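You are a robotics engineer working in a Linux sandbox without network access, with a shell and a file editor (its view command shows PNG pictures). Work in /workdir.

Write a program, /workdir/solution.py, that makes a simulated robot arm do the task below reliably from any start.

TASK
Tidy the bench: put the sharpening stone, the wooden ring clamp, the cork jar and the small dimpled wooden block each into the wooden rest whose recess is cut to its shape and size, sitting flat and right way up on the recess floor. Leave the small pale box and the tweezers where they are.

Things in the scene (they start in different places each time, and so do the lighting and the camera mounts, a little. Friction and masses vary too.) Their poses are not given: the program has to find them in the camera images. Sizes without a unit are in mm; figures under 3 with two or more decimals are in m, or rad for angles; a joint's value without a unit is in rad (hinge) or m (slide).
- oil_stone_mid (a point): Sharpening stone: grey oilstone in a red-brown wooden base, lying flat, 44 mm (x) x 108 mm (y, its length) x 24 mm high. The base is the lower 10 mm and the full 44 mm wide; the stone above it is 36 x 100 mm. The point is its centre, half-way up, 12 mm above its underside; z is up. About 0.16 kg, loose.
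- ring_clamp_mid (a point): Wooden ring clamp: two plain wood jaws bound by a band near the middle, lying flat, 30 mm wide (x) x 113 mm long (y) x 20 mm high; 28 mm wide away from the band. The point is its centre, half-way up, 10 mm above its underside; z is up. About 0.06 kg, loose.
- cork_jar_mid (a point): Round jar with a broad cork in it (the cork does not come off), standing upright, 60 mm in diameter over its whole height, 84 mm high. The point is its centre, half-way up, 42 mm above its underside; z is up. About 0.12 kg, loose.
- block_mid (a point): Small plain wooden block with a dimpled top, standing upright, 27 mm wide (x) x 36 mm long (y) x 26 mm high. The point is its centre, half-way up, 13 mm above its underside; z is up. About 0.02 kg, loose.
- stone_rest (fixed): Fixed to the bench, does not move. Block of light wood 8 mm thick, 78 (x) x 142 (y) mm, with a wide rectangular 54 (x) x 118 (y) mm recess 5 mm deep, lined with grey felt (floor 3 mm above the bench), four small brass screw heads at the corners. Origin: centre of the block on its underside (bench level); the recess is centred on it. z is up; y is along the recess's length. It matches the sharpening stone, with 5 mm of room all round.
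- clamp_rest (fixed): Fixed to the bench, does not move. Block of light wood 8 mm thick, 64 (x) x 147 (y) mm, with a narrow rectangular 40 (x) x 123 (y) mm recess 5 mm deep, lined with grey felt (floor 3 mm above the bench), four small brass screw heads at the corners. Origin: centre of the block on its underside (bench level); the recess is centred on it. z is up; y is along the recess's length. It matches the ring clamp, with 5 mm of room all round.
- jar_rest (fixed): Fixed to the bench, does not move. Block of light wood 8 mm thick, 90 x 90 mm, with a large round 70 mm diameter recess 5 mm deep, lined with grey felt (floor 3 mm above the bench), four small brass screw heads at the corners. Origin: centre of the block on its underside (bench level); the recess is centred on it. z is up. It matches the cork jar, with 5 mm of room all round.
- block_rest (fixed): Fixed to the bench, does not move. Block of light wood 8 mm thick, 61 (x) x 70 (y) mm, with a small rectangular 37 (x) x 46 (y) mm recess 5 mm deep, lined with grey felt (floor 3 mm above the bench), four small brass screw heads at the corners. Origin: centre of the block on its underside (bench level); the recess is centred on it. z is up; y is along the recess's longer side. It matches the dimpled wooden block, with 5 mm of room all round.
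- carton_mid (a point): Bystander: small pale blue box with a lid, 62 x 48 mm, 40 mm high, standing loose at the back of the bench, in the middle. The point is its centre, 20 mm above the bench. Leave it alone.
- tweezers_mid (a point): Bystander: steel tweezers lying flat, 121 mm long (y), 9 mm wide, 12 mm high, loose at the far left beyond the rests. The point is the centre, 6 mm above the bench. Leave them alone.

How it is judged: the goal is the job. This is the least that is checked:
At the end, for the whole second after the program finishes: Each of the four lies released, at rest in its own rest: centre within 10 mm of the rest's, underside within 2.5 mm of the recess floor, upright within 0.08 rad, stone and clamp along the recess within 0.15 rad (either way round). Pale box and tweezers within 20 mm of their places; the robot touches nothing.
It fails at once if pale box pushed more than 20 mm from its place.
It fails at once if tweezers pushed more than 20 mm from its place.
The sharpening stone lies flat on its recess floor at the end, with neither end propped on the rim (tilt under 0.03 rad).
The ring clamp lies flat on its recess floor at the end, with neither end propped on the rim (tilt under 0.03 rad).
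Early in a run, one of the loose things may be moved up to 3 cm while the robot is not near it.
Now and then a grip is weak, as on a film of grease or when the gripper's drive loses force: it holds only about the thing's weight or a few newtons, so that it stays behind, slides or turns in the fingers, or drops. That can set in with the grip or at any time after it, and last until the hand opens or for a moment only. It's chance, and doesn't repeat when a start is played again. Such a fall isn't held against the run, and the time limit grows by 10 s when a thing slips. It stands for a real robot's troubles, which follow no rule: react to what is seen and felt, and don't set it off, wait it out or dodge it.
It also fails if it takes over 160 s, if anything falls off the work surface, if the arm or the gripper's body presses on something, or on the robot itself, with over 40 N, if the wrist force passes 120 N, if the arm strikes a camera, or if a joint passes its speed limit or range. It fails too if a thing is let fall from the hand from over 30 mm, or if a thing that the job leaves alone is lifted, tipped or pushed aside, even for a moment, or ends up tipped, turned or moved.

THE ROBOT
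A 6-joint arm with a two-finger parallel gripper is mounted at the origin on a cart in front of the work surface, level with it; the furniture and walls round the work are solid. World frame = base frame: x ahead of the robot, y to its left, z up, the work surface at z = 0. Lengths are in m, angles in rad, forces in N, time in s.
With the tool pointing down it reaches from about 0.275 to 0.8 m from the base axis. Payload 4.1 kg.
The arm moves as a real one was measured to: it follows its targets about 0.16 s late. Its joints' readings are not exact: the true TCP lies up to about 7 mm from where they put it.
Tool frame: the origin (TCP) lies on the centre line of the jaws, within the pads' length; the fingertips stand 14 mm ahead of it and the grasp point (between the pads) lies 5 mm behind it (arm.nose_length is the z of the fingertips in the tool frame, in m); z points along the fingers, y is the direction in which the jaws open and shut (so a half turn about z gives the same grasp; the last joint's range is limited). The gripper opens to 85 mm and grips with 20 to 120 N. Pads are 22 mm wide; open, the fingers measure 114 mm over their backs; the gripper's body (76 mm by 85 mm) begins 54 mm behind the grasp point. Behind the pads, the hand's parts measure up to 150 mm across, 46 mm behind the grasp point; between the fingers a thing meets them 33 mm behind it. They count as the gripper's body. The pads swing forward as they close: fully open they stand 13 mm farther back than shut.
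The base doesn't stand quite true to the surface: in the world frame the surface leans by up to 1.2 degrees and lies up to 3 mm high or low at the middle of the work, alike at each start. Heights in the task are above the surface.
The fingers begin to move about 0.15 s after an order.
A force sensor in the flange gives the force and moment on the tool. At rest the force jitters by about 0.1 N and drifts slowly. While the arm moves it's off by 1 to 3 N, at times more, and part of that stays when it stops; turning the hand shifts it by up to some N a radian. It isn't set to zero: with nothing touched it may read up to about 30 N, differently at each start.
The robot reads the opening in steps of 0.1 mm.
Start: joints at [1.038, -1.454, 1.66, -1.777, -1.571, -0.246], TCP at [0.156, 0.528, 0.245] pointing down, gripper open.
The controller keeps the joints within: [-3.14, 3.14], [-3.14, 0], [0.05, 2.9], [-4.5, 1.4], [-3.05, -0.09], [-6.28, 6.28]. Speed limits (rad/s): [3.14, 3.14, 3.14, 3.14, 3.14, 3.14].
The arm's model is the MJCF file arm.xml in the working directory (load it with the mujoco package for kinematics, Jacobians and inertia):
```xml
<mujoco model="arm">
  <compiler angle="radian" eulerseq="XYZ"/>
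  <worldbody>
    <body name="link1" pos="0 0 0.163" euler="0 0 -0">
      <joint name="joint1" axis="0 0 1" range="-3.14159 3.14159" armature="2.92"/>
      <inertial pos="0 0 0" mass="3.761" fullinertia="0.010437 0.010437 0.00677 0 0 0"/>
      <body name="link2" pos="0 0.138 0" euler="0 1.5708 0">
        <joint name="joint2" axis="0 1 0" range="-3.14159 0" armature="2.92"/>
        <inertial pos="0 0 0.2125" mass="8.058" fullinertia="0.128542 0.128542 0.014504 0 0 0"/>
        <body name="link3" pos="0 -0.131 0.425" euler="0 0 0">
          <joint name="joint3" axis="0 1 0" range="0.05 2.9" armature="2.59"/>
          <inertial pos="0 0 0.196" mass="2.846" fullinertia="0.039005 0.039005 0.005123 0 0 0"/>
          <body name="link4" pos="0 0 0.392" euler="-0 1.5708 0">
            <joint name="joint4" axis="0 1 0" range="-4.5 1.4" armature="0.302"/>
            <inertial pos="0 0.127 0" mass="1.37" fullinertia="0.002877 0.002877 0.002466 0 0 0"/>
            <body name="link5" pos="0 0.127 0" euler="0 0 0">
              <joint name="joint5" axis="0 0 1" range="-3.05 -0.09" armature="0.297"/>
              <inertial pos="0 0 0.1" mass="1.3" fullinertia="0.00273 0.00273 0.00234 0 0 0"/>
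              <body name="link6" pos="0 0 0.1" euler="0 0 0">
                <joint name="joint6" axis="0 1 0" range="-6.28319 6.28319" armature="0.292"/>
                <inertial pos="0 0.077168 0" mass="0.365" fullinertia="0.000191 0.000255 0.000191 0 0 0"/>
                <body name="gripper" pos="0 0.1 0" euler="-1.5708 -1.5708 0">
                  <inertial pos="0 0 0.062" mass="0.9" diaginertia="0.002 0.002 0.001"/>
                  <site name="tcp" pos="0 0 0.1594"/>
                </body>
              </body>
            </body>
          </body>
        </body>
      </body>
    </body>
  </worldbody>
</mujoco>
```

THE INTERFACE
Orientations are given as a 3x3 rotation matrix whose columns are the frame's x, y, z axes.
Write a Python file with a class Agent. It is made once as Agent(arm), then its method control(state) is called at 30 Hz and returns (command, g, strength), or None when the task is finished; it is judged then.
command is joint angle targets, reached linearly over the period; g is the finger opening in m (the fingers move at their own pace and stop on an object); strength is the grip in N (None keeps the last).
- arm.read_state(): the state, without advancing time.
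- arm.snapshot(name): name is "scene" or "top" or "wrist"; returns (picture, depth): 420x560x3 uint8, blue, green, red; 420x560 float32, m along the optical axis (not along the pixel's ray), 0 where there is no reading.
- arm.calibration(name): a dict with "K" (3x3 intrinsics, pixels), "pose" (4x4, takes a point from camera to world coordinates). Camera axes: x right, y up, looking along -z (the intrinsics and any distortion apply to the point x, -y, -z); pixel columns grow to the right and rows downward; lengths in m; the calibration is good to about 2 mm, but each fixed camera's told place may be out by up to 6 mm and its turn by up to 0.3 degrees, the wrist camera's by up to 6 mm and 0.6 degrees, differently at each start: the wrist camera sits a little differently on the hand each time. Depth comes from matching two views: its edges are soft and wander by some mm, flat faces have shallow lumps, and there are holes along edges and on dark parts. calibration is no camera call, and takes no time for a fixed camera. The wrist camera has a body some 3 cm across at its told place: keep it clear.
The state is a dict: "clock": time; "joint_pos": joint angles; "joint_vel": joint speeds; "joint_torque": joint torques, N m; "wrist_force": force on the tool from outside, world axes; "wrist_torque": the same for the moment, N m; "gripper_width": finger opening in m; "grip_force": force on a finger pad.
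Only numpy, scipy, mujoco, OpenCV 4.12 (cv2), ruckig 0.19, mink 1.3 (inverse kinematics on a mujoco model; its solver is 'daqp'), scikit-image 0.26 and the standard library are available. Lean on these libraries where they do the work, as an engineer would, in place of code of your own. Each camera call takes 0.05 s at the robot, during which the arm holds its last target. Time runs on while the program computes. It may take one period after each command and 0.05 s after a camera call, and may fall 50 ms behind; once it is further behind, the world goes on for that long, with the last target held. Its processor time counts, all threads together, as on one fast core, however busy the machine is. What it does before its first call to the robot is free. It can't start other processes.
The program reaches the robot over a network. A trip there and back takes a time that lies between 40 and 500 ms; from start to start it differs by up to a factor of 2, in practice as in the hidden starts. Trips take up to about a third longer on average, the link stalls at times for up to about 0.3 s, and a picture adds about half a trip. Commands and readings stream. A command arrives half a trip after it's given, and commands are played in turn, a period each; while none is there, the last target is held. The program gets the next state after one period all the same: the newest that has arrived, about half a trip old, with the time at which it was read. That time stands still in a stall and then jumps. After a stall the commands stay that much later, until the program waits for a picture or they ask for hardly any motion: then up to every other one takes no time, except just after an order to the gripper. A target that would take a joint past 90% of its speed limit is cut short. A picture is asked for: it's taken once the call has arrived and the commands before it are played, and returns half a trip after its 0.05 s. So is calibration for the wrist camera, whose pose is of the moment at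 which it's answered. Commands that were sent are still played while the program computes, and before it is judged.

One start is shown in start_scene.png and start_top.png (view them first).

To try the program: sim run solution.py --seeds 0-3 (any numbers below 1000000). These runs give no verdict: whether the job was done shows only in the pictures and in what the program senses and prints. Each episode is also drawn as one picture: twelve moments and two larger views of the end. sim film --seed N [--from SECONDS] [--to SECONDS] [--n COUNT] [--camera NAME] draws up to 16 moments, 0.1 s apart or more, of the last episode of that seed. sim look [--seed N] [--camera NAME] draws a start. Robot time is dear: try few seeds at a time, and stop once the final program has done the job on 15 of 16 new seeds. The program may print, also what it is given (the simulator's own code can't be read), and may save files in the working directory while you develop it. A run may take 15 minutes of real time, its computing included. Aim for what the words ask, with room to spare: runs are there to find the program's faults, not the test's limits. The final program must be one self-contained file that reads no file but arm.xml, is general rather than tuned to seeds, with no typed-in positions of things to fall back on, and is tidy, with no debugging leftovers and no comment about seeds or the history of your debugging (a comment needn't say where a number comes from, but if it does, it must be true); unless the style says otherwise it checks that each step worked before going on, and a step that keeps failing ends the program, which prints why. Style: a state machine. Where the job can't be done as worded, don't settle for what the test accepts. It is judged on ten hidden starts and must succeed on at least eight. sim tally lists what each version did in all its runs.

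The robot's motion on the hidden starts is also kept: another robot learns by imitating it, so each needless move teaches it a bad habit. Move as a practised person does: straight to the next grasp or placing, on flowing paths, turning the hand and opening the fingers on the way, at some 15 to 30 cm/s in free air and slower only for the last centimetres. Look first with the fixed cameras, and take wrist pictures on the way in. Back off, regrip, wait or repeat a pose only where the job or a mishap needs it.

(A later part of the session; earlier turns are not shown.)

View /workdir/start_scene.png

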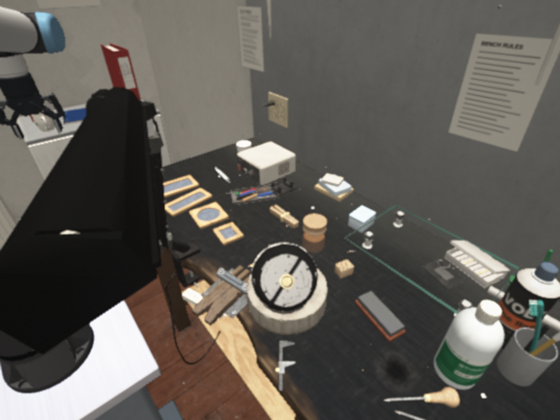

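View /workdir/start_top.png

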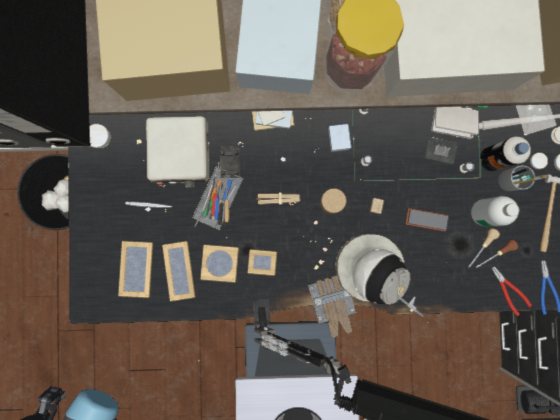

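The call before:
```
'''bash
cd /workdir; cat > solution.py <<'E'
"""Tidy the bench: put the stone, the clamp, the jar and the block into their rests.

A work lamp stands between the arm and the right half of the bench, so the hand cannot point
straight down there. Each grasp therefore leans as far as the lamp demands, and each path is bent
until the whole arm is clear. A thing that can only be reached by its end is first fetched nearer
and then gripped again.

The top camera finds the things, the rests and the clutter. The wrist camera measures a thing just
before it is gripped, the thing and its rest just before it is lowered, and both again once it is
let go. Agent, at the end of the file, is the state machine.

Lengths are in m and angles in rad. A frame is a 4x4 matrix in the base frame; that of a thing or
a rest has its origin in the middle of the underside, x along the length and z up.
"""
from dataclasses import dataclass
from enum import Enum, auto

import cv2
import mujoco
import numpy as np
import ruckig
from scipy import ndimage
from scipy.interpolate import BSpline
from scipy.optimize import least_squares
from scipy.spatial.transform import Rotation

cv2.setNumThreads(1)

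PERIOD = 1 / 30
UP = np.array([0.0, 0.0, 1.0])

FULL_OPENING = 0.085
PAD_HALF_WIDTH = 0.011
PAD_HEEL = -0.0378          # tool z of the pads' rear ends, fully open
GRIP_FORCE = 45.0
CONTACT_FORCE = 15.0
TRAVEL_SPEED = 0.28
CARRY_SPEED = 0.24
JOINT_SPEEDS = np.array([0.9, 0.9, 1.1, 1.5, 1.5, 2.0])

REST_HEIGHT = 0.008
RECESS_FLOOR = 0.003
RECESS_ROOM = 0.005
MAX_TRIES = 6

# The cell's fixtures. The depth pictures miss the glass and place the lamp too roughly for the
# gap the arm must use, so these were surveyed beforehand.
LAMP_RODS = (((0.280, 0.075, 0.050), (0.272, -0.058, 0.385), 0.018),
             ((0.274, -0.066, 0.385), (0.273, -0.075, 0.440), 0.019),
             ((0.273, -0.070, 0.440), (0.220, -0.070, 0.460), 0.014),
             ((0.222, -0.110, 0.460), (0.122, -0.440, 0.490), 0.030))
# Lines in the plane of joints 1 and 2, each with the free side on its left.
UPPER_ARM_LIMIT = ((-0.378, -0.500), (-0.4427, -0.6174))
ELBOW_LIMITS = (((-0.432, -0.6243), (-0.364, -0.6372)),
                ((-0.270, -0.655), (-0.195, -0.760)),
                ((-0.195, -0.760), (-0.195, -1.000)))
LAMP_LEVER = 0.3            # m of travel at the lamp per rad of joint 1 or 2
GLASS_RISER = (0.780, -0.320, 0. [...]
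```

                            for start, end, radius in LAMP_RODS], axis=0)

    def map_clutter(self, view):
        """Build a distance field of all that stands on the bench, except the four things."""
        height = view.within(on_plane(view.bench))[..., 2]
        unsure = cv2.dilate((view.known & (abs(height) > 0.3)).astype(np.uint8), np.ones((13, 13)))
        raised = view.known & (unsure == 0) & (cv2.medianBlur(height * view.known, 5) > 0.012)
        points, height = view.points[raised], height[raised]
        keep = np.ones(len(points), bool)
        for item in self.items:
            for place, size, is_round, blur in (
                    (item.place, item.shape.size, item.shape.round, 0.012 + item.shape.height / 6),
                    (item.rest, item.shape.rest_size, False, 0.006)):
                x, y, _ = apply(np.linalg.inv(on_plane(view.bench, place)), points).T
                keep &= outside(x, y, size, is_round) > blur
        cells = np.round((points[keep, :2] - self.CORNER[:2]) / self.CELL).astype(int)
        mapped = ((cells >= 0) & (cells < self.CELLS[:2])).all(1)
        tops = np.full(self.CELLS[:2], -1.0, np.float32)
        np.maximum.at(tops, tuple(cells[mapped].T), height[keep][mapped])
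        tops = cv2.morphologyEx(tops, cv2.MORPH_CLOSE, np.ones((3, 3)))

        levels = np.arange(self.CELLS[2], dtype=np.float32) * self.CELL
        flat = np.array([cv2.distanceTransform((tops < level).astype(np.uint8), cv2.DIST_L2, 5)
                         for level in levels]).clip(0, 100) * np.float32(self.CELL)
        squares = flat ** 2
        field = np.array([(squares[:k + 1] + (level - levels[:k + 1, None, None]) ** 2).min(0)
                          for k, level in enumerate(levels)]) ** 0.5
        self.clutter = np.moveaxis(np.where(flat > 0, field, levels[:, None, None] - tops), 0, -1)

    def stand(self, place):
        return on_plane(self.bench, place)

    def anchor(self, view, place):
        """Take over the bench's height at a place from a close view."""
        self.bench = self.bench + UP * ((view.bench - self.bench) @ (*place[:2], 1.0))

    def height(self, points):
        return points[..., 2] - points[..., :2] @ self.bench[:2] - self.bench[2]

    def distance(self, points, without):
        """From points to the nearest obstacle but the bench, leaving out one item's thing."""
        shape, points = points.shape[:-1], points.reshape(-1, 3)
        x, y, z = level = np.array([points[:, 0], points[:, 1], self.height(points)], np.float32)
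        result = np.minimum(
            ndimage.map_coordinates(self.clutter, (level - self.CORNER[:, None]) / self.CELL,
                                    order=1, mode="nearest") - self.CELL / 2,
            ndimage.map_coordinates(self.lamp, ((points - self.LAMP_CORNER) / self.LAMP_CELL).T,
                                    order=1, mode="nearest"))
        result = np.minimum(result, BACK_WALL_X - x)

        boxes = [(*GLASS_RISER, 0.0)]
        for item in self.items:
            boxes.append((*item.rest, *np.divide(item.shape.rest_size, 2), REST_HEIGHT, 0.0))
            if item is not without:
                rounding = item.shape.size[0] / 2 * item.shape.round
                boxes.append((*item.place, *(np.divide(item.shape.size, 2) - rounding),
                              item.shape.height + RECESS_FLOOR * item.seated, rounding))
        for cx, cy, yaw, length, width, top, rounding in np.array(boxes, np.float32):
            near = np.flatnonzero(z < top + 0.07)
            dx, dy, above = x[near] - cx, y[near] - cy, z[near] - top
            cos, sin = np.cos(yaw), np.sin(yaw)
            beside = np.sqrt(np.maximum(abs(cos * dx + sin * dy) - length, 0) ** 2
                             + np.maximum(abs(cos * dy - sin * dx) - width, 0) ** 2) - rounding
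            gap = np.where(beside > 0, np.sqrt(beside ** 2 + np.maximum(above, 0) ** 2), above)
            result[near] = np.minimum(result[near], gap)
        return result.reshape(shape)

    def clearances(self, q, opening, without=None, load=None):
        """The gaps (..., n) left at joint angles q, and the gap (n) that is comfortable for each.

        The first five gaps are the upper arm's and the elbow's from the lamp, the camera's and the
        hand's from the arm, and the joints' from their limits. Those of the spheres on arm and
        hand follow, then those of the load's points, given in the tool frame.
        """
        def left_of(line):
            start, end = np.array(line)
            normal = (end - start)[::-1] * (-1, 1) / np.linalg.norm(end - start)
            return (q[..., :2] - start) @ normal * LAMP_LEVER

        frames = self.kinematics.frames(q)
        hand, hand_radii = hand_spheres(opening)
        parts = [(frames[link], centres, np.full(len(centres), radius))
                 for link, centres, radius in self.ARM]
        parts += [(frames[6], self.camera[None], [self.CAMERA_RADIUS]), (frames[6], hand, hand_radii)]
        if load is not None:
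            parts.append((frames[6], load, np.zeros(len(load))))
        placed = [apply(pose, centres) for pose, centres, _ in parts]
        points = np.concatenate(placed, -2)
        gaps = (np.minimum(self.distance(points, without), self.height(points))
                - np.concatenate([radii for _, _, radii in parts]))

        def from_arm(centres):
            forearm, housing = placed[0], placed[1]
            return np.minimum(to_segment(centres, forearm[..., :1, :], forearm[..., -1:, :]),
                              to_segment(centres, housing[..., :1, :], housing[..., -1:, :])) - 0.04

        low, high = self.kinematics.limits.T
        special = np.stack([
            left_of(UPPER_ARM_LIMIT) - 0.0015,
            np.max([left_of(line) for line in ELBOW_LIMITS], axis=0) - 0.0015,
            from_arm(placed[3])[..., 0] - self.CAMERA_RADIUS,
            (from_arm(placed[4][..., -8:-2, :]) - hand_radii[-8:-2]).min(-1),
            (np.minimum(q - low, high - q).min(-1) - 0.05) * 0.1], -1)
        comfort = np.r_[0.012, 0.012, 0.012, 0.008, 0.015, np.full(gaps.shape[-1], 0.018)]
        return np.concatenate([special, gaps], -1), comfort

    def crowding(self, tool, opening, without):
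        """A cost for tool frames: 0 with room to spare, a few if tight, above 100 if blocked."""
        gaps, comfort = self.clearances(self.kinematics.solve(tool), opening, without)
        tightness = (np.maximum(1 - gaps / comfort, 0) ** 2)
        overlap = np.maximum(-gaps, 0).sum(-1)
        return (tightness[..., :5].sum(-1) + 2 * tightness[..., 5:].max(-1)
                + (overlap > 0) * BLOCKED + 5000 * overlap)


# ---------------------------------------------------------------------------- choosing poses

BLOCKED = 100.0
REGRIP_COST = 8.0
EASY_TILT = 0.5


def minimise(cost, low, high, start=None):
    """The best parameters in a box and their cost, by sampling ever closer round the best ones."""
    rng = np.random.default_rng(0)
    low, high = np.array(low), np.array(high)
    if start is None:
        samples, rounds = rng.uniform(low, high, (300, len(low))), 7
    else:
        samples, rounds = rng.normal(start, 0.06 * (high - low), (100, len(low))), 5
        samples[0] = start
    best, costs = np.empty((0, len(low))), np.empty(0)
    for _ in range(rounds):
        samples = samples.clip(low, high)
        best, costs = np.vstack([best, samples]), np.r_[costs, cost(*samples.T)]
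        order = costs.argsort()[:10]
        best, costs = best[order], costs[order]
        first, second = best[rng.integers(10, size=(2, 70))]
        samples = (best[rng.integers(4, size=70)] + 0.8 * (first - second)
                   + rng.normal(0, 0.012 * (high - low), first.shape))
    return best[0], costs[0]


def leaning(heading, tilt):
    """The hand leaning from the vertical towards a heading, jaws level and camera on top."""
    return frame(yaw=heading, pitch=tilt) @ frame(pitch=np.pi)


def pads_at(shape, corner, heading, tilt):
    """The leaning tool frame whose pads, shut on a thing, have their lowest corner at a point."""
    return frame(corner) @ leaning(heading, tilt) @ frame(
        (PAD_HALF_WIDTH, 0.0, -fingertip(shape.face[1])))


@dataclass
class Grasp:
    """A way to grip a thing: the tool frames before and after the fingers shut."""
    tool: np.ndarray
    shut_tool: np.ndarray
    opening: float
    by_end: bool
    settings: np.ndarray
    cost: float


class PosePlanner:
    """Chooses where the hand grips, looks from and sets down."""

    def __init__(self, world):
        self.world = world

    @staticmethod
    def opening(shape, by_end=False):
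        return FULL_OPENING if by_end or shape.round else shape.face[1] + 0.028

    @staticmethod
    def release_opening(shape):
        return min(shape.size[1] + 0.018, FULL_OPENING)

    @staticmethod
    def turns(shape):
        """The turns about the vertical with which a thing fits its recess."""
        return np.arange(6) * np.pi / 3 if shape.round else np.array([0.0, np.pi])

    @staticmethod
    def middle_grip(shape, skew, tilt, rise, short):
        """Tool frames in the thing's frame that grip it near its middle, leaning towards skew."""
        back = short + 0.008 * np.cos(2 * tilt) - 0.006 * shape.round
        return pads_at(shape, vectors(back * np.cos(skew), back * np.sin(skew), rise), skew, tilt)

    @staticmethod
    def end_grip(shape, skew, tilt, rise, bite):
        """Tool frames in the thing's frame that grip its +x end askew, open and shut.

        One pad comes down just beside the end's farther corner, reaching past it by bite, and
        stays there while the other pad swings the thing into line. Also returns how far that
        other pad pushes the thing on the way in.
        """
        length, width = shape.face
        side = np.where(skew < 0, -1.0, 1.0)
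        heading = vectors(np.cos(skew), np.sin(skew), 0.0)
        across = vectors(np.sin(skew), -np.cos(skew), 0.0) * side[..., None]
        corner = vectors(length / 2, -side * width / 2, rise) - heading * bite[..., None]
        wide = corner - across * (FULL_OPENING / 2 - 0.005)
        shut = corner - across * (width / 2 + 0.003)
        far_tip = wide - across * (FULL_OPENING / 2 + 0.007) + heading * 0.011
        push = np.maximum(width / 2 - side * far_tip[..., 1], 0)
        return pads_at(shape, wide, skew, tilt), pads_at(shape, shut, skew, tilt), push

    def seat_costs(self, item, rest, grip):
        """Tool frames (turns, ...) that seat a thing gripped at grip, and their costs."""
        turned = rest @ frame(UP * RECESS_FLOOR, self.turns(item.shape))
        tools = turned.reshape(-1, *(1,) * (grip.ndim - 2), 4, 4) @ grip
        return tools, self.world.crowding(tools, self.release_opening(item.shape), item)

    def grasp(self, item, pose, earlier=None):
        """The best grasp of a thing at a frame, refining an earlier one if given; or None."""
        shape = item.shape
        rest = self.world.stand(item.rest)
        low_rise, high_rise = shape.pad_heights

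        def middle_cost(heading, tilt, rise, short):
            skew = heading - yaw
            askew = 0.0 if shape.round else wrap(2 * skew) / 2
            grip = self.middle_grip(shape, skew, tilt, rise, short)
            seat = self.seat_costs(
                item, rest, self.middle_grip(shape, skew - askew, tilt, rise, short))[1].min(0)
            limit = 0.2 if shape.long else 0.65
            return (self.world.crowding(pose @ grip, self.opening(shape), item)
                    + np.minimum(seat, REGRIP_COST) + 3 * (tilt - EASY_TILT) ** 2
                    + 2 * (askew / limit) ** 2 + (abs(askew) > limit) * BLOCKED
                    + 0.3 * (1 - np.cos(heading - 0.8)) + (short / 0.012) ** 2
                    + (ramp(rise, high_rise, low_rise) if shape.round
                       else ramp(rise, low_rise, high_rise)) ** 2)

        def end_frames(heading, tilt, rise, bite):
            flip = np.pi * (np.cos(heading - yaw) < 0)
            wide, shut, push = self.end_grip(shape, wrap(heading - yaw - flip), tilt, rise, bite)
            return pose @ frame(yaw=flip) @ wide, pose @ frame(yaw=flip) @ shut, push

        def end_cost(heading, tilt, rise, bite):
            wide, shut, push = end_frames(heading, tilt, rise, bite)
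            return (np.maximum(self.world.crowding(wide, FULL_OPENING, item),
                               self.world.crowding(shut, shape.face[1], item))
                    + 3 * ramp(bite, 0.025, 0.005) ** 2 + (push / 0.015) ** 2
                    + 3 * np.sin(heading - yaw) ** 2 + 2 * ramp(rise, low_rise, high_rise) ** 2)

        yaw = place_of(pose)[2]
        shorts = (0.0, 0.020) if shape.round else (-0.008, 0.008)
        families = {False: (middle_cost, (-0.8, 0.3, low_rise, shorts[0]),
                            (3.6, 1.35, high_rise, shorts[1]))}
        if shape.long:
            families[True] = (end_cost, (0.0, 0.7, low_rise, 0.006), (2.0, 1.35, high_rise, 0.028))
        attempts = [(by_end, None) for by_end in families]
        if earlier is not None:
            attempts.insert(0, (earlier.by_end, earlier.settings))
        for by_end, start in attempts:
            settings, cost = minimise(*families[by_end], start)
            if cost >= BLOCKED:
                continue
            if by_end:
                tool, shut_tool, _ = end_frames(*settings)
            else:
                tool = shut_tool = pose @ self.middle_grip(shape, settings[0] - yaw, *settings[1:])
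            return Grasp(tool, shut_tool, self.opening(shape, by_end), by_end, settings, cost)
        return None

    def standoff(self, tool, opening, without, back, rise):
        """A clear tool frame drawn back along the fingers and raised from another, to look from."""
        heading = np.arctan2(tool[1, 1], tool[0, 1]) - np.pi / 2

        def moved(turn, pitch, sideways, distance):
            result = frame(yaw=turn) @ tool @ frame(pitch=pitch)
            result[..., :3, 3] = (tool[:3, 3] - tool[:3, 2] * distance[..., None] + UP * rise
                                  + frame(yaw=heading)[:3, 1] * sideways[..., None])
            return result

        def cost(turn, pitch, sideways, distance):
            return (self.world.crowding(moved(turn, pitch, sideways, distance), opening, without)
                    + (turn / 0.2) ** 2 + (pitch / 0.2) ** 2 + (sideways / 0.015) ** 2
                    + ((distance - back) / 0.03) ** 2)

        settings, least = minimise(cost, (-0.5, -0.5, -0.04, 0.0), (0.5, 0.5, 0.04, back + 0.03),
                                   (0.0, 0.0, 0.0, back))
        if least >= BLOCKED:
            raise Failure("there is no room for the hand to come in")
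        return moved(*settings)

    def seat(self, item, rest, grip, tool):
        """The tool frame that seats a held thing, with little turning from tool; or None."""
        if item.shape.round:
            grip_heading = np.arctan2(grip[1, 1], grip[0, 1])
            heading = np.arctan2(tool[1, 1], tool[0, 1]) - place_of(rest)[2]
            rest = rest @ frame(yaw=heading - grip_heading)
        tools, costs = self.seat_costs(item, rest, grip)
        costs = costs + 0.5 * (1 - tools[:, :3, 1] @ tool[:3, 1])
        return tools[costs.argmin()] if costs.min() < BLOCKED else None

    def stopover(self, item, grip, tool):
        """A tool frame that sets a held thing down on bare bench where it is easy to grip."""
        shape = item.shape
        heading = np.arctan2(grip[1, 1], grip[0, 1]) - np.pi / 2
        easy = self.middle_grip(shape, heading if shape.round else np.pi * (np.cos(heading) < 0),
                                EASY_TILT + 0.1, shape.pad_heights[0], 0.0)
        border = np.vstack([outline(shape.size, shape.round, 0.02)[0], np.zeros(3)]) + UP * 0.004

        def poses(x, y, yaw):
            bench = self.world.bench
            return frame(vectors(x, y, bench[0] * x + bench[1] * y + bench[2]), yaw)

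        def cost(x, y, yaw):
            pose = poses(x, y, yaw)
            room = self.world.distance(apply(pose, border), item).min(-1)
            setting = pose @ grip
            return (self.world.crowding(setting, self.release_opening(shape), item)
                    + 2 * self.world.crowding(pose @ easy, self.opening(shape), item)
                    + 5 * ramp(room, 0.035, 0.0) ** 2 + (room < 0.008) * BLOCKED
                    + 6 * np.hypot(x - tool[0, 3], y - tool[1, 3])
                    + 3 * np.hypot(x - item.rest[0], y - item.rest[1])
                    + (1 - setting[..., :3, 1] @ tool[:3, 1]))

        yaw = place_of(tool @ np.linalg.inv(grip))[2]
        settings, least = minimise(cost, (0.42, -0.2, yaw - 1.6), (0.70, 0.3, yaw + 1.6))
        if least >= BLOCKED:
            raise Failure(f"there is no free place to set the {shape.name} down")
        return frame(UP * 0.003) @ poses(*settings) @ grip


# ---------------------------------------------------------------------------- planning paths

def spline_basis(count, samples):
    degree = min(3, count - 1)
    knots = np.r_[np.zeros(degree), np.linspace(0, 1, count - degree + 1), np.ones(degree)]
    return BSpline.design_matrix(np.linspace(0, 1, samples), knots, degree).toarray()


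def distances_along(points):
    return np.r_[0.0, np.linalg.norm(np.diff(points, axis=0), axis=1).cumsum()]


@dataclass
class Path:
    joints: np.ndarray
    points: np.ndarray
    openings: np.ndarray


class PathPlanner:
    """Sketches a flowing path for the tool, then bends it in joint space until the arm is clear."""

    KNOTS, SAMPLES, FINE = 14, 40, 160

    def __init__(self, world):
        self.world, self.kinematics = world, world.kinematics
        self.basis = spline_basis(self.KNOTS, self.SAMPLES)
        self.fine_basis = spline_basis(self.KNOTS, self.FINE)

    def sketch(self, start, goal, leave, arrive, rise, bulge):
        """Tool frames from start to goal, straight along leave at first and along arrive at last."""
        first, last = start[:3, 3], goal[:3, 3]
        head = [first] if leave is None else [first + leave * share for share in (0, 0.5, 1)]
        tail = [last] if arrive is None else [last + arrive * share for share in (1, 0.5, 0)]
        span = tail[0] - head[-1]
        detour = UP * rise + np.cross(UP, span) * bulge
        middle = [head[-1] + span * share + detour for share in (0.25, 0.75)]
        corners = np.array(head + middle + tail)
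        points = spline_basis(len(corners), self.SAMPLES) @ corners

        travelled = distances_along(points)
        early, late = (0.0 if way is None else min(0.6 * np.linalg.norm(way), 0.3 * travelled[-1])
                       for way in (leave, arrive))
        share = ramp(travelled, early, travelled[-1] - late + 1e-9)
        share = (share + smoothstep(share, 0, 1)) / 2
        turn = wrap(np.arctan2(goal[1, 1], goal[0, 1]) - np.arctan2(start[1, 1], start[0, 1]))
        lean = Rotation.from_matrix((frame(yaw=-turn) @ goal)[:3, :3] @ start[:3, :3].T).as_rotvec()
        frames = frame(points, turn * share)
        frames[:, :3, :3] = (frames[:, :3, :3] @ Rotation.from_rotvec(np.outer(share, lean)).as_matrix()
                             @ start[:3, :3])
        return frames, share

    def plan(self, q, goal, openings, leave=None, arrive=None, without=None, load=None):
        """A clear path from joint angles q to a tool frame, or None.

        openings are the finger openings at the start and at the end.
        """
        start = self.kinematics.tool(q)
        span = np.linalg.norm(goal[:3, 3] - start[:3, 3])
        detours = [(0.0, 0.0)] if span < 0.12 and leave is None else [
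            (rise, bulge) for rise in (0.0, 0.025, 0.05, 0.09) for bulge in (0, -0.15, 0.15, -0.3, 0.3)]
        frames, shares = (np.array(part) for part in zip(
            *(self.sketch(start, goal, leave, arrive, *detour) for detour in detours)))
        joints = self.kinematics.solve(frames)
        joints[:, 0] = q
        joints = np.unwrap(joints, axis=1)
        widths = openings[0] + (openings[1] - openings[0]) * smoothstep(shares, 0.05, 0.5)
        travelled = np.array([distances_along(path[:, :3, 3]) for path in frames])

        gaps, comfort = self.world.clearances(joints, widths, without, load)
        wanted = np.minimum(comfort, np.minimum(
            gaps[:, :1] + 0.2 * travelled[..., None],
            gaps[:, -1:] + 0.2 * (travelled[:, -1:] - travelled)[..., None]))
        lack = np.maximum(wanted - gaps, 0)
        lack[..., :14] *= 0.2       # bending the path frees the arm; a detour must free the hand
        merits = travelled[:, -1] + 12 * lack.max(-1).mean(-1) + 3 * lack.max((1, 2)) + np.array(
            [rise for rise, _ in detours]) * (load is not None)
        floor = np.minimum(np.minimum(gaps[0, 0], gaps[0, -1]) - 0.002, 0)
        floor[:2] = np.maximum(floor[:2], -0.001)

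        for best in merits.argsort()[:4]:
            knots = np.linalg.lstsq(self.basis, joints[best], rcond=None)[0]
            knots[[0, -1]] = joints[best, [0, -1]]
            if lack[best].max() > 0.0005 or (wanted - gaps)[best, :, :5].max() > 0.0005:
                from_ends = np.minimum(
                    travelled[best] + (leave is None), travelled[best, -1] - travelled[best]
                    + (arrive is None))
                knots = self.bend(knots, frames[best], 6 + 60 * ramp(from_ends, 0.035, 0.01),
                                  wanted[best], widths[best], without, load)
            path = self.fine_basis @ knots
            fine_widths = np.interp(np.linspace(0, 1, self.FINE), np.linspace(0, 1, self.SAMPLES),
                                    widths[best])
            if (self.world.clearances(path, fine_widths, without, load)[0] >= floor).all():
                return Path(path, self.kinematics.tool(path)[:, :3, 3], fine_widths)
        return None

    def bend(self, knots, frames, pull, wanted, widths, without, load):
        """Move a joint spline's inner knots to get the wanted gaps, keeping near the sketch."""
        groups = np.r_[0:6, 14, 21:wanted.shape[1]:8]
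        needed = np.minimum(wanted, 0.002)
        inner = self.basis[:, 1:-1]
        bending = 1.5 * np.kron(np.diff(np.eye(self.KNOTS), 3, axis=0), np.eye(6))

        def errors(q):
            tools = self.kinematics.tool(q)
            gaps = self.world.clearances(q, widths, without, load)[0]
            lack = 50 * np.maximum(wanted - gaps, 0) + 400 * np.maximum(needed - gaps, 0)
            turned = (tools - frames)[..., :3, 1:3].reshape(*q.shape[:-1], 6)
            return np.concatenate([(tools - frames)[..., :3, 3] * pull[:, None], turned * 0.8,
                                   np.sqrt(np.add.reduceat(lack ** 2, groups, axis=-1))], -1)

        def spline(free):
            return np.vstack([knots[0], free.reshape(-1, 6), knots[-1]])

        def residuals(free):
            return np.r_[errors(self.basis @ spline(free)).ravel(), bending @ spline(free).ravel()]

        def jacobian(free):
            nudged = errors(self.basis @ spline(free) + 1e-3 * np.eye(7, 6)[:, None])
            slopes = np.einsum("jse,sk->sekj", (nudged[:6] - nudged[6]) / 1e-3, inner)
            return np.vstack([slopes.reshape(-1, free.size), bending[:, 6:-6]])

        return spline(least_squares(residuals, knots[1:-1].ravel(), jacobian, x_scale=0.3,
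                                    ftol=0.01, max_nfev=30).x)


def schedule(path, speed, gentle_start, gentle_end):
    """The times at which a path's points are passed when it is run without easing in and out."""
    travelled = distances_along(path.points)
    steps, middle = np.diff(travelled), (travelled[1:] + travelled[:-1]) / 2
    limit = np.full(len(steps), speed)
    if gentle_start:
        limit = np.minimum(limit, 0.07 + 5 * middle)
    if gentle_end:
        limit = np.minimum(limit, 0.035 + 5 * (travelled[-1] - middle))
    curving = np.linalg.norm(np.gradient(np.diff(path.points, axis=0), axis=0), axis=1)
    durations = np.max([steps / limit, np.sqrt(curving / 1.0),
                        (abs(np.diff(path.joints, axis=0)) / JOINT_SPEEDS).max(1),
                        abs(np.diff(path.openings)) / 0.15], axis=0)
    return np.r_[0.0, (ndimage.gaussian_filter1d(durations, 4, mode="nearest") + 1e-5).cumsum()]


# ---------------------------------------------------------------------------- the state machine

class State(Enum):
    SURVEY = auto()     # find everything with the top camera
    CHOOSE = auto()     # pick the next thing and a grasp for it
    REACH = auto()      # travel to just before the grasp
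    AIM = auto()        # measure the thing with the wrist camera
    GRIP = auto()       # come in and shut the fingers
    CARRY = auto()      # take the thing to just above its rest
    FETCH = auto()      # take the thing to where it can be gripped better
    ALIGN = auto()      # measure the thing in the hand, and its rest
    LOWER = auto()      # seat it
    RELEASE = auto()    # let go
    CHECK = auto()      # see where it lies
    SEARCH = auto()     # find a thing that is not where it should be
    LEAVE = auto()      # lift the hand clear
    DONE = auto()


class Agent:
    """Each state is a method that yields once per command and returns the next state."""

    def __init__(self, arm):
        self.arm = arm
        self.kinematics = Kinematics()
        self.world = World(self.kinematics)
        self.poses = PosePlanner(self.world)
        self.paths = PathPlanner(self.world)
        self.reading = None
        self.q = self.opening = self.lookout = None
        self.top_camera = self.wrist_intrinsics = self.mount = None
        self.item = None        # the thing being tidied
        self.grasp = None       # how it is to be gripped
        self.grip = None        # the tool's frame in the thing's, while it is held
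        self.target = None      # the tool frame at which it is to be let go
        self.machine = self.run()

    def control(self, state):
        self.reading = state
        if next(self.machine, State.DONE) is State.DONE:
            return None
        return self.q, self.opening, GRIP_FORCE

    def run(self):
        state = State.SURVEY
        try:
            while state is not State.DONE:
                outcome = getattr(self, state.name.lower())()
                state = outcome if isinstance(outcome, State) else (yield from outcome)
        except Failure as failure:
            self.say(f"stopped in {state.name}: {failure}")

    # ---- states

    def survey(self):
        self.q, self.opening = self.reading["joint_pos"].copy(), FULL_OPENING
        self.lookout = self.tool
        self.top_camera = self.arm.calibration("top")
        view = self.top_view()
        self.world.bench = view.bench
        for shape in SHAPES:
            (place, score), (rest, rest_score) = view.spot_thing(shape), view.spot_rest(shape)
            if min(score, rest_score) < 0.4:
                raise Failure(f"the top camera does not show the {shape.name} and its rest")
            self.world.items.append(Item(shape, place, rest))
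        self.world.map_clutter(view)

        calibration = self.arm.calibration("wrist")
        self.wrist_intrinsics = calibration["K"]
        told = np.linalg.solve(self.tool, calibration["pose"])
        self.mount = frame(camera_offset(self.arm.snapshot("wrist")[1], self.wrist_intrinsics, told,
                                         self.reading["gripper_width"])) @ told
        self.world.camera = told[:3, 3]
        return State.CHOOSE

    def choose(self):
        """Work from the rests' side outwards; the tall jar waits while its neighbours are open."""
        waiting = [item for item in self.world.items if not item.seated]
        if not waiting:
            return State.LEAVE

        def rank(item):
            in_the_way = item.shape.round and any(
                other is not item and not other.shape.long
                and np.linalg.norm((other.rest - item.rest)[:2]) < 0.18 for other in waiting)
            return item is not self.item, in_the_way, -item.place[1]

        for item in sorted(waiting, key=rank):
            self.grasp = self.poses.grasp(item, self.world.stand(item.place))
            if self.grasp is not None:
                self.item = item
                item.tries += 1
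                if item.tries > MAX_TRIES:
                    raise Failure(f"the {item.shape.name} is not in its rest after {MAX_TRIES} tries")
                return State.REACH
        raise Failure("cannot reach the " + " or the ".join(item.shape.name for item in waiting))

    def reach(self):
        grasp = self.grasp
        goal = self.poses.standoff(grasp.tool, grasp.opening, None, 0.045, 0.03)
        yield from self.follow(self.plan(goal, grasp.opening, leave=self.way_out()))
        return State.AIM

    def aim(self):
        item, view = self.item, self.wrist_view()
        self.world.anchor(view, item.place)
        pose = view.locate_thing(item.shape, on_plane(view.bench, item.place), 0.055, np.pi / 2, 0.01)
        if pose is None:
            self.say(f"the {item.shape.name} is not where it was")
            return State.SEARCH
        item.place = place_of(pose)
        pose = frame(pose[:3, 3], item.place[2])
        self.grasp = self.poses.grasp(item, pose, self.grasp)
        if self.grasp is None or np.sum(self.grasp.tool[:3, :3] * self.tool[:3, :3]) < 2.5:
            return State.CHOOSE
        self.grip = np.linalg.solve(pose, self.grasp.shut_tool)
        return State.GRIP

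    def grip_state(self):
        item, grasp = self.item, self.grasp
        width = item.shape.face[1]
        way_in = (UP * (not item.shape.round) - grasp.tool[:3, 2]) * 0.014
        path = self.plan(grasp.tool, grasp.opening, arrive=way_in, without=item)
        if not (yield from self.follow(path, gentle_end=True, stop=self.touching())):
            self.say(f"touched something on the way to the {item.shape.name}")
            return State.SEARCH
        if grasp.by_end:
            yield from self.follow(self.plan(grasp.shut_tool, width, without=item), speed=0.05)
        yield from self.work_fingers(0.0)
        if not item.shape.round:
            heading = np.arctan2(self.grip[1, 1], self.grip[0, 1]) - np.pi / 2
            askew = wrap(2 * heading) / 2
            if grasp.by_end:
                pivot = frame((np.sign(np.cos(heading)) * item.shape.face[0] / 2, 0.0, 0.0))
                self.grip = pivot @ frame(yaw=-askew) @ np.linalg.inv(pivot) @ self.grip
            else:
                self.grip = frame(yaw=-askew) @ self.grip
        if self.lost():
            self.say(f"the fingers shut without the {item.shape.name}")
            return State.SEARCH
        self.target = None if grasp.by_end else self.poses.seat(
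            item, self.world.stand(item.rest), self.grip, self.tool)
        return State.FETCH if self.target is None else State.CARRY

    def carry(self):
        goal = self.poses.standoff(self.target, self.item.shape.face[1], self.item, 0.05, 0.0)
        path = self.plan_loaded(goal, leave=UP * 0.03)
        yield from self.follow(path, CARRY_SPEED, gentle_start=True, stop=self.lost)
        return self.after_carrying(State.ALIGN)

    def fetch(self):
        goal = self.poses.stopover(self.item, self.grip, self.tool)
        path = self.plan_loaded(goal, leave=UP * 0.02, arrive=UP * 0.02)
        yield from self.follow(path, CARRY_SPEED, True, True, stop=self.lost)
        return self.after_carrying(State.RELEASE)

    def align(self):
        item, view = self.item, self.wrist_view()
        if self.lost():
            return self.after_carrying(State.ALIGN)
        self.world.anchor(view, item.rest)
        rest = view.locate_rest(item.shape, item.rest)
        expected = self.tool @ np.linalg.inv(self.grip)
        pose = view.locate_thing(item.shape, expected, 0.03, 0.8, 0.02)
        if rest is None or pose is None:
            self.say(f"cannot make out the {item.shape.name} over its rest")
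            return State.FETCH
        item.rest = place_of(rest)
        self.grip = np.linalg.solve(pose, self.seen_from)
        self.target = self.poses.seat(item, rest, self.grip, self.tool)
        return State.FETCH if self.target is None else State.LOWER

    def lower(self):
        path = self.plan_loaded(self.target, arrive=UP * 0.018)
        touching = self.touching()
        yield from self.follow(path, gentle_end=True, stop=lambda: touching() or self.lost())
        return State.RELEASE

    def release(self):
        self.item.place = place_of(self.tool @ np.linalg.inv(self.grip))
        self.opening = min(max(self.poses.release_opening(self.item.shape),
                               self.reading["gripper_width"] + 0.014), FULL_OPENING)
        yield
        others = [item for item in self.world.items if not item.seated and item is not self.item]
        if others:
            view = self.top_view()
            for item in others:
                place, score = view.spot_thing(item.shape, item.place, 0.04)
                if score > 0.5:
                    item.place = place
        yield from self.work_fingers(self.opening)
        return State.CHECK

    def check(self):
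        item, view = self.item, self.wrist_view()
        shape = item.shape
        pose = view.locate_thing(shape, on_plane(view.bench, item.place), 0.03, 0.8, 0.012)
        if pose is None:
            self.say(f"the {shape.name} is not where it was let go")
            return State.SEARCH
        item.place = place_of(pose)
        if np.linalg.norm((item.place - item.rest)[:2]) < 0.03:
            rest = on_plane(view.bench, item.rest)
            offset = np.linalg.solve(rest, pose)
            item.seated = (abs(offset[:2, 3]).max() < RECESS_ROOM + 0.002
                           and abs(offset[2, 3] - RECESS_FLOOR) < 0.002
                           and tilt_between(rest, pose) < (0.025 if shape.long else 0.06))
            self.say(f"the {shape.name} is {'in' if item.seated else 'not properly in'} its rest")
        return State.CHOOSE

    def search(self):
        item = self.item
        yield from self.work_fingers(max(self.opening, self.poses.opening(item.shape)))
        view = self.wrist_view()
        pose = view.locate_thing(item.shape, on_plane(view.bench, item.place), 0.09, np.pi / 2, 0.01)
        if pose is not None:
            item.place = place_of(pose)
            return State.CHOOSE
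        place, score = self.top_view().spot_thing(item.shape, item.place, 0.2)
        if score < 0.55:
            yield from self.follow(self.plan(self.lookout, self.opening, self.way_out(), without=item))
            place, score = self.top_view().spot_thing(item.shape)
        if score < 0.4:
            raise Failure(f"the {item.shape.name} is nowhere to be seen the right way up")
        item.place = place
        return State.CHOOSE

    def leave(self):
        way_out = self.way_out()
        yield from self.follow(self.plan(frame(2 * way_out) @ self.tool, self.opening))
        self.say("all four things are in their rests")
        return State.DONE

    # ---- what the states share

    @property
    def tool(self):
        return self.kinematics.tool(self.q)

    def say(self, message):
        print(f"{self.reading['clock']:6.1f} s  {message}")

    def top_view(self):
        return View(*self.arm.snapshot("top"), self.top_camera["K"], self.top_camera["pose"],
                    self.world.bench, 0.0035)

    def wrist_view(self):
        picture, depth = self.arm.snapshot("wrist")
        self.reading = self.arm.read_state()
        self.seen_from = self.kinematics.tool(
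            self.reading["joint_pos"] - 0.04 * self.reading["joint_vel"])
        view = View(picture, depth, self.wrist_intrinsics, self.seen_from @ self.mount,
                    self.world.bench, 0.001)
        view.hide_hand(self.seen_from, self.reading["gripper_width"])
        return view

    def lost(self):
        return self.reading["gripper_width"] < self.item.shape.face[1] - 0.012

    def touching(self):
        """A test of whether the hand has met something since now."""
        before = self.reading["wrist_force"].copy()
        return lambda: np.linalg.norm(self.reading["wrist_force"] - before) > CONTACT_FORCE

    def after_carrying(self, following):
        if not self.lost():
            return following
        self.say(f"the {self.item.shape.name} slipped out of the fingers")
        self.item.place = place_of(
            self.kinematics.tool(self.reading["joint_pos"]) @ np.linalg.inv(self.grip))
        return State.SEARCH

    def way_out(self):
        """The first stretch of a move that takes the open fingers off a thing."""
        tool = self.tool
        return (UP - tool[:3, 2]) * 0.018 if self.world.height(tool[:3, 3]) < 0.09 else None

    def plan(self, goal, opening, leave=None, arrive=None, without=None):
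        path = self.paths.plan(self.q, goal, (self.opening, opening), leave, arrive, without)
        if path is None:
            raise Failure("there is no clear path")
        return path

    def plan_loaded(self, goal, leave=None, arrive=None):
        shape, width = self.item.shape, self.reading["gripper_width"]
        load = apply(np.linalg.inv(self.grip), outline(shape.size, shape.round, 0.025)[0])
        path = self.paths.plan(self.q, goal, (width, width), leave, arrive, self.item, load)
        if path is None:
            raise Failure(f"there is no clear path for the {shape.name}")
        path.openings[:] = 0.0
        return path

    def follow(self, path, speed=TRAVEL_SPEED, gentle_start=False, gentle_end=False, stop=None):
        """Run along a path, braking once stop() holds. Returns whether the end was reached."""
        times = schedule(path, speed, gentle_start, gentle_end)
        course = np.c_[path.joints, path.openings].T
        generator = ruckig.Ruckig(1, PERIOD)
        wish, progress = ruckig.InputParameter(1), ruckig.OutputParameter(1)
        wish.target_position = [times[-1]]
        wish.max_velocity, wish.max_acceleration, wish.max_jerk = [1.0], [3.5], [20.0]
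        result, braking = ruckig.Result.Working, False
        while result == ruckig.Result.Working:
            if not braking and stop is not None and stop():
                braking = True
                wish.control_interface = ruckig.ControlInterface.Velocity
                wish.max_acceleration, wish.max_jerk = [8.0], [100.0]
            result = generator.update(wish, progress)
            progress.pass_to_input(wish)
            now = np.array([np.interp(progress.new_position[0], times, row) for row in course])
            self.q, self.opening = now[:6], now[6]
            yield
        return not braking

    def work_fingers(self, opening):
        """Order an opening and wait until the fingers have it, or press on something."""
        self.opening = opening
        start = self.reading["clock"]
        while self.reading["clock"] < start + 2.0:
            width = self.reading["gripper_width"]
            if abs(width - opening) < 0.003:
                return
            yield
            if (opening < width and self.reading["grip_force"] > GRIP_FORCE / 2
                    and abs(self.reading["gripper_width"] - width) < 0.0003):
                return
E
python - <<'E'
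s=open('/workdir/solution.py').read()
s=s.replace("GRIP = auto()       #","TAKE = auto()       #").replace("State.GRIP","State.TAKE").replace("def grip_state","def take")
open('/workdir/solution.py','w').write(s)
E
cat > dev/t2.py <<'E'
import pickle,glob,sys,time; sys.path.insert(0,'.')
from solution import *
np.set_printoptions(suppress=True,precision=4,linewidth=150)
D=[pickle.load(open(f,'rb')) for f in sorted(glob.glob('data/cap_*.pkl'))]
K=Kinematics();W=World(K)
q=np.random.default_rng(0).uniform([-1,-1.5,.5,-3,-2.8,-3],[1,-.5,2,0,-.3,3],(100,6));print('ik',abs(K.solve(K.tool(q))-q).max())
for d in D:
    t=time.process_time();v=View(*d['top'][0],d['top'][1]['K'],d['top'][1]['pose'],np.zeros(3),.0035);t1=time.process_time()
    W.items=[]
    for s in SHAPES:
        a,b=v.spot_thing(s),v.spot_rest(s);W.items.append(Item(s,a[0],b[0]))
        k=v.known.copy();L=v.within(on_plane(v.bench,a[0]));v.known&=outside(L[...,0],L[...,1],s.size)>.01;c=v.spot_thing(s);v.known=k
        print(s.name[:8],a[0],round(a[1],2),b[0],round(b[1],2),'| 2nd',c[0],round(c[1],2))
    t2=time.process_time();W.map_clutter(v);print('time',t1-t,t2-t1,time.process_time()-t2)
    told=np.linalg.solve(K.tool(d['st']['joint_pos']),d['wrist'][1]['pose']);Kw=d['wrist'][1]['K']
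    o=camera_offset(d['wrist'][0][1],Kw,told,d['st']['gripper_width'])
    # tip by colour edge
    m=frame(o)@told;vv=View.__new__(View);vv.pose=m;vv.intrinsics=Kw;z=np.linspace(-.006,.008,141);tips=[]
    for y in (-.049,.049):
        pr=vv.sample(d['wrist'][0][0].astype('f4'),vectors(.011,np.array([y-.0005,y,y+.0005])[:,None],z))[0].mean(0)
        tips.append(z[np.linalg.norm(ndimage.gaussian_filter1d(pr,4,axis=0,order=1),axis=1).argmax()])
    print('offset',o*1e3,'tips',np.array(tips)*1e3,fingertip(.0854))
cv2.imwrite('data/a.png',cv2.resize(np.vstack([cv2.applyColorMap((ramp(W.clutter[::-1,::-1,k],-.02,.08)*255).astype('u1'),cv2.COLORMAP_TURBO) for k in (1,10)]),None,fx=5,fy=5))
E
OMP_NUM_THREADS=1 python dev/t2.py
```

View /workdir/data/a.png

```text
ik 1.6747253372528803e-05
sharpeni [ 0.6168 -0.1041 -1.222 ] 0.87 [ 0.428  0.188 -0.   ] 0.74 | 2nd [ 0.608  0.178 -0.1  ] 0.37
ring cla [ 0.633   0.023  -1.4708] 0.74 [ 0.453  0.297 -0.1  ] 0.74 | 2nd [ 0.442  0.375 -0.   ] 0.34
cork jar [ 0.543 -0.367 -0.   ] 0.79 [ 0.442   0.412  -1.5708] 0.74 | 2nd [ 0.56  -0.522 -0.   ] 0.25
dimpled  [ 0.6   -0.252 -0.   ] 0.8 [ 0.4276  0.0765 -1.4464] 0.74 | 2nd [ 0.633   0.017  -1.5708] 0.58
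time 0.027017574999999905 0.6421008770000003 0.05991848599999994
offset [-0.0636 -0.6465  0.8658] tips [-4.3 -4. ] 0.0007857956346284112
sharpeni [ 0.5431 -0.3595  1.3464] 0.9 [0.4415 0.0974 0.1244] 0.76 | 2nd [ 0.773  0.505 -0.   ] 0.37
ring cla [ 0.6096  0.0369 -1.3464] 0.76 [ 0.444  0.308 -0.   ] 0.7 | 2nd [ 0.6174  0.2115 -0.2244] 0.37
cork jar [ 0.623 -0.077 -0.   ] 0.8 [ 0.433   0.202  -1.5708] 0.74 | 2nd [ 0.567 -0.533 -0.   ] 0.25
dimpled  [ 0.5977 -0.2359  0.4488] 0.79 [ 0.435   0.425  -1.5708] 0.76 | 2nd [ 0.3273 -0.0841 -1.122 ] 0.52
time 0.014302559999999964 0.5430869469999999 0.06994231699999975
offset [ 2.5962  3.5056 -0.2958] tips [-3.9 -3.3] 0.0007857956346284112
sharpeni [0.6196 0.033  1.3464] 0.93 [ 0.462   0.1996 -0.1244] 0.77 | 2nd [ 0.8009 -0.5389 -1.3464] 0.41
ring cla [ 0.567  -0.355   1.4708] 0.68 [0.455 0.083 0.1  ] 0.74 | 2nd [ 0.3   -0.092  0.1  ] 0.34
cork jar [ 0.633 -0.09  -0.   ] 0.7 [ 0.465   0.41   -0.1244] 0.76 | 2nd [ 0.642 -0.095 -0.   ] 0.22
dimpled  [ 0.608 -0.228 -0.   ] 0.8 [ 0.452   0.31   -1.6708] 0.78 | 2nd [ 0.51   -0.52   -1.5708] 0.53
time 0.019358891999999628 0.6469529380000001 0.05718910099999963
offset [ 3.2299 -2.4554  0.8298] tips [-4.6 -3.4] 0.0007857956346284112
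sharpeni [ 0.548  -0.358  -1.5708] 0.95 [ 0.455   0.2    -0.1244] 0.77 | 2nd [ 0.6196  0.183  -0.2244] 0.4
ring cla [ 0.6446 -0.0881 -1.3464] 0.75 [ 0.442   0.3095 -0.1244] 0.76 | 2nd [ 0.302  -0.092   0.0999] 0.36
cork jar [ 0.627  0.031 -0.   ] 0.73 [ 0.4476  0.4185 -0.1244] 0.75 | 2nd [ 0.633  0.02  -0.   ] 0.21
dimpled  [ 0.6   -0.205 -0.   ] 0.77 [ 0.44    0.085  -1.5708] 0.77 | 2nd [ 0.342  -0.1095 -1.3464] 0.55
time 0.013510613999999421 0.5319552659999998 0.06291493400000014
offset [ 4.6679 -1.197  -2.2704] tips [-3.2 -5. ] 0.0007857956346284112
sharpeni [ 0.6254 -0.0969 -1.2464] 0.89 [ 0.4581  0.0904 -0.1244] 0.79 | 2nd [ 0.7791  0.5168 -1.122 ] 0.45
ring cla [ 0.54   -0.35   -1.5708] 0.75 [ 0.457  0.31  -0.1  ] 0.79 | 2nd [ 0.447  0.125 -0.   ] 0.35
cork jar [ 0.607  0.045 -0.   ] 0.69 [ 0.44    0.422  -1.5708] 0.76 | 2nd [ 0.617  0.056 -0.   ] 0.21
dimpled  [ 0.6   -0.208 -0.   ] 0.83 [ 0.447   0.198  -1.5708] 0.79 | 2nd [ 0.325 -0.085 -0.   ] 0.52
time 0.018846292999999292 0.5207543729999999 0.05307602800000044
offset [-0.6481 -0.4348 -6.5281] tips [-4.6 -4.2] 0.0007857956346284112
sharpeni [ 0.5331 -0.3545  1.3464] 0.87 [ 0.445  0.42  -0.1  ] 0.75 | 2nd [ 0.6085  0.1824 -0.2244] 0.44
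ring cla [ 0.6313  0.0241 -1.3464] 0.79 [ 0.4281  0.1954 -0.1244] 0.77 | 2nd [ 0.35   -0.085   0.2244] 0.4
cork jar [ 0.635 -0.105 -0.   ] 0.72 [ 0.4576  0.0885 -0.0244] 0.75 | 2nd [ 0.72 -0.54 -0.  ] 0.24
dimpled  [ 0.608 -0.247 -0.   ] 0.86 [ 0.428   0.31   -1.4708] 0.77 | 2nd [ 0.6335  0.0228 -1.122 ] 0.65
time 0.013710489999999353 0.5495566290000005 0.05920085300000011
offset [-3.7298 -1.8083 -4.3839] tips [-3.2 -4.6] 0.0007857956346284112
```

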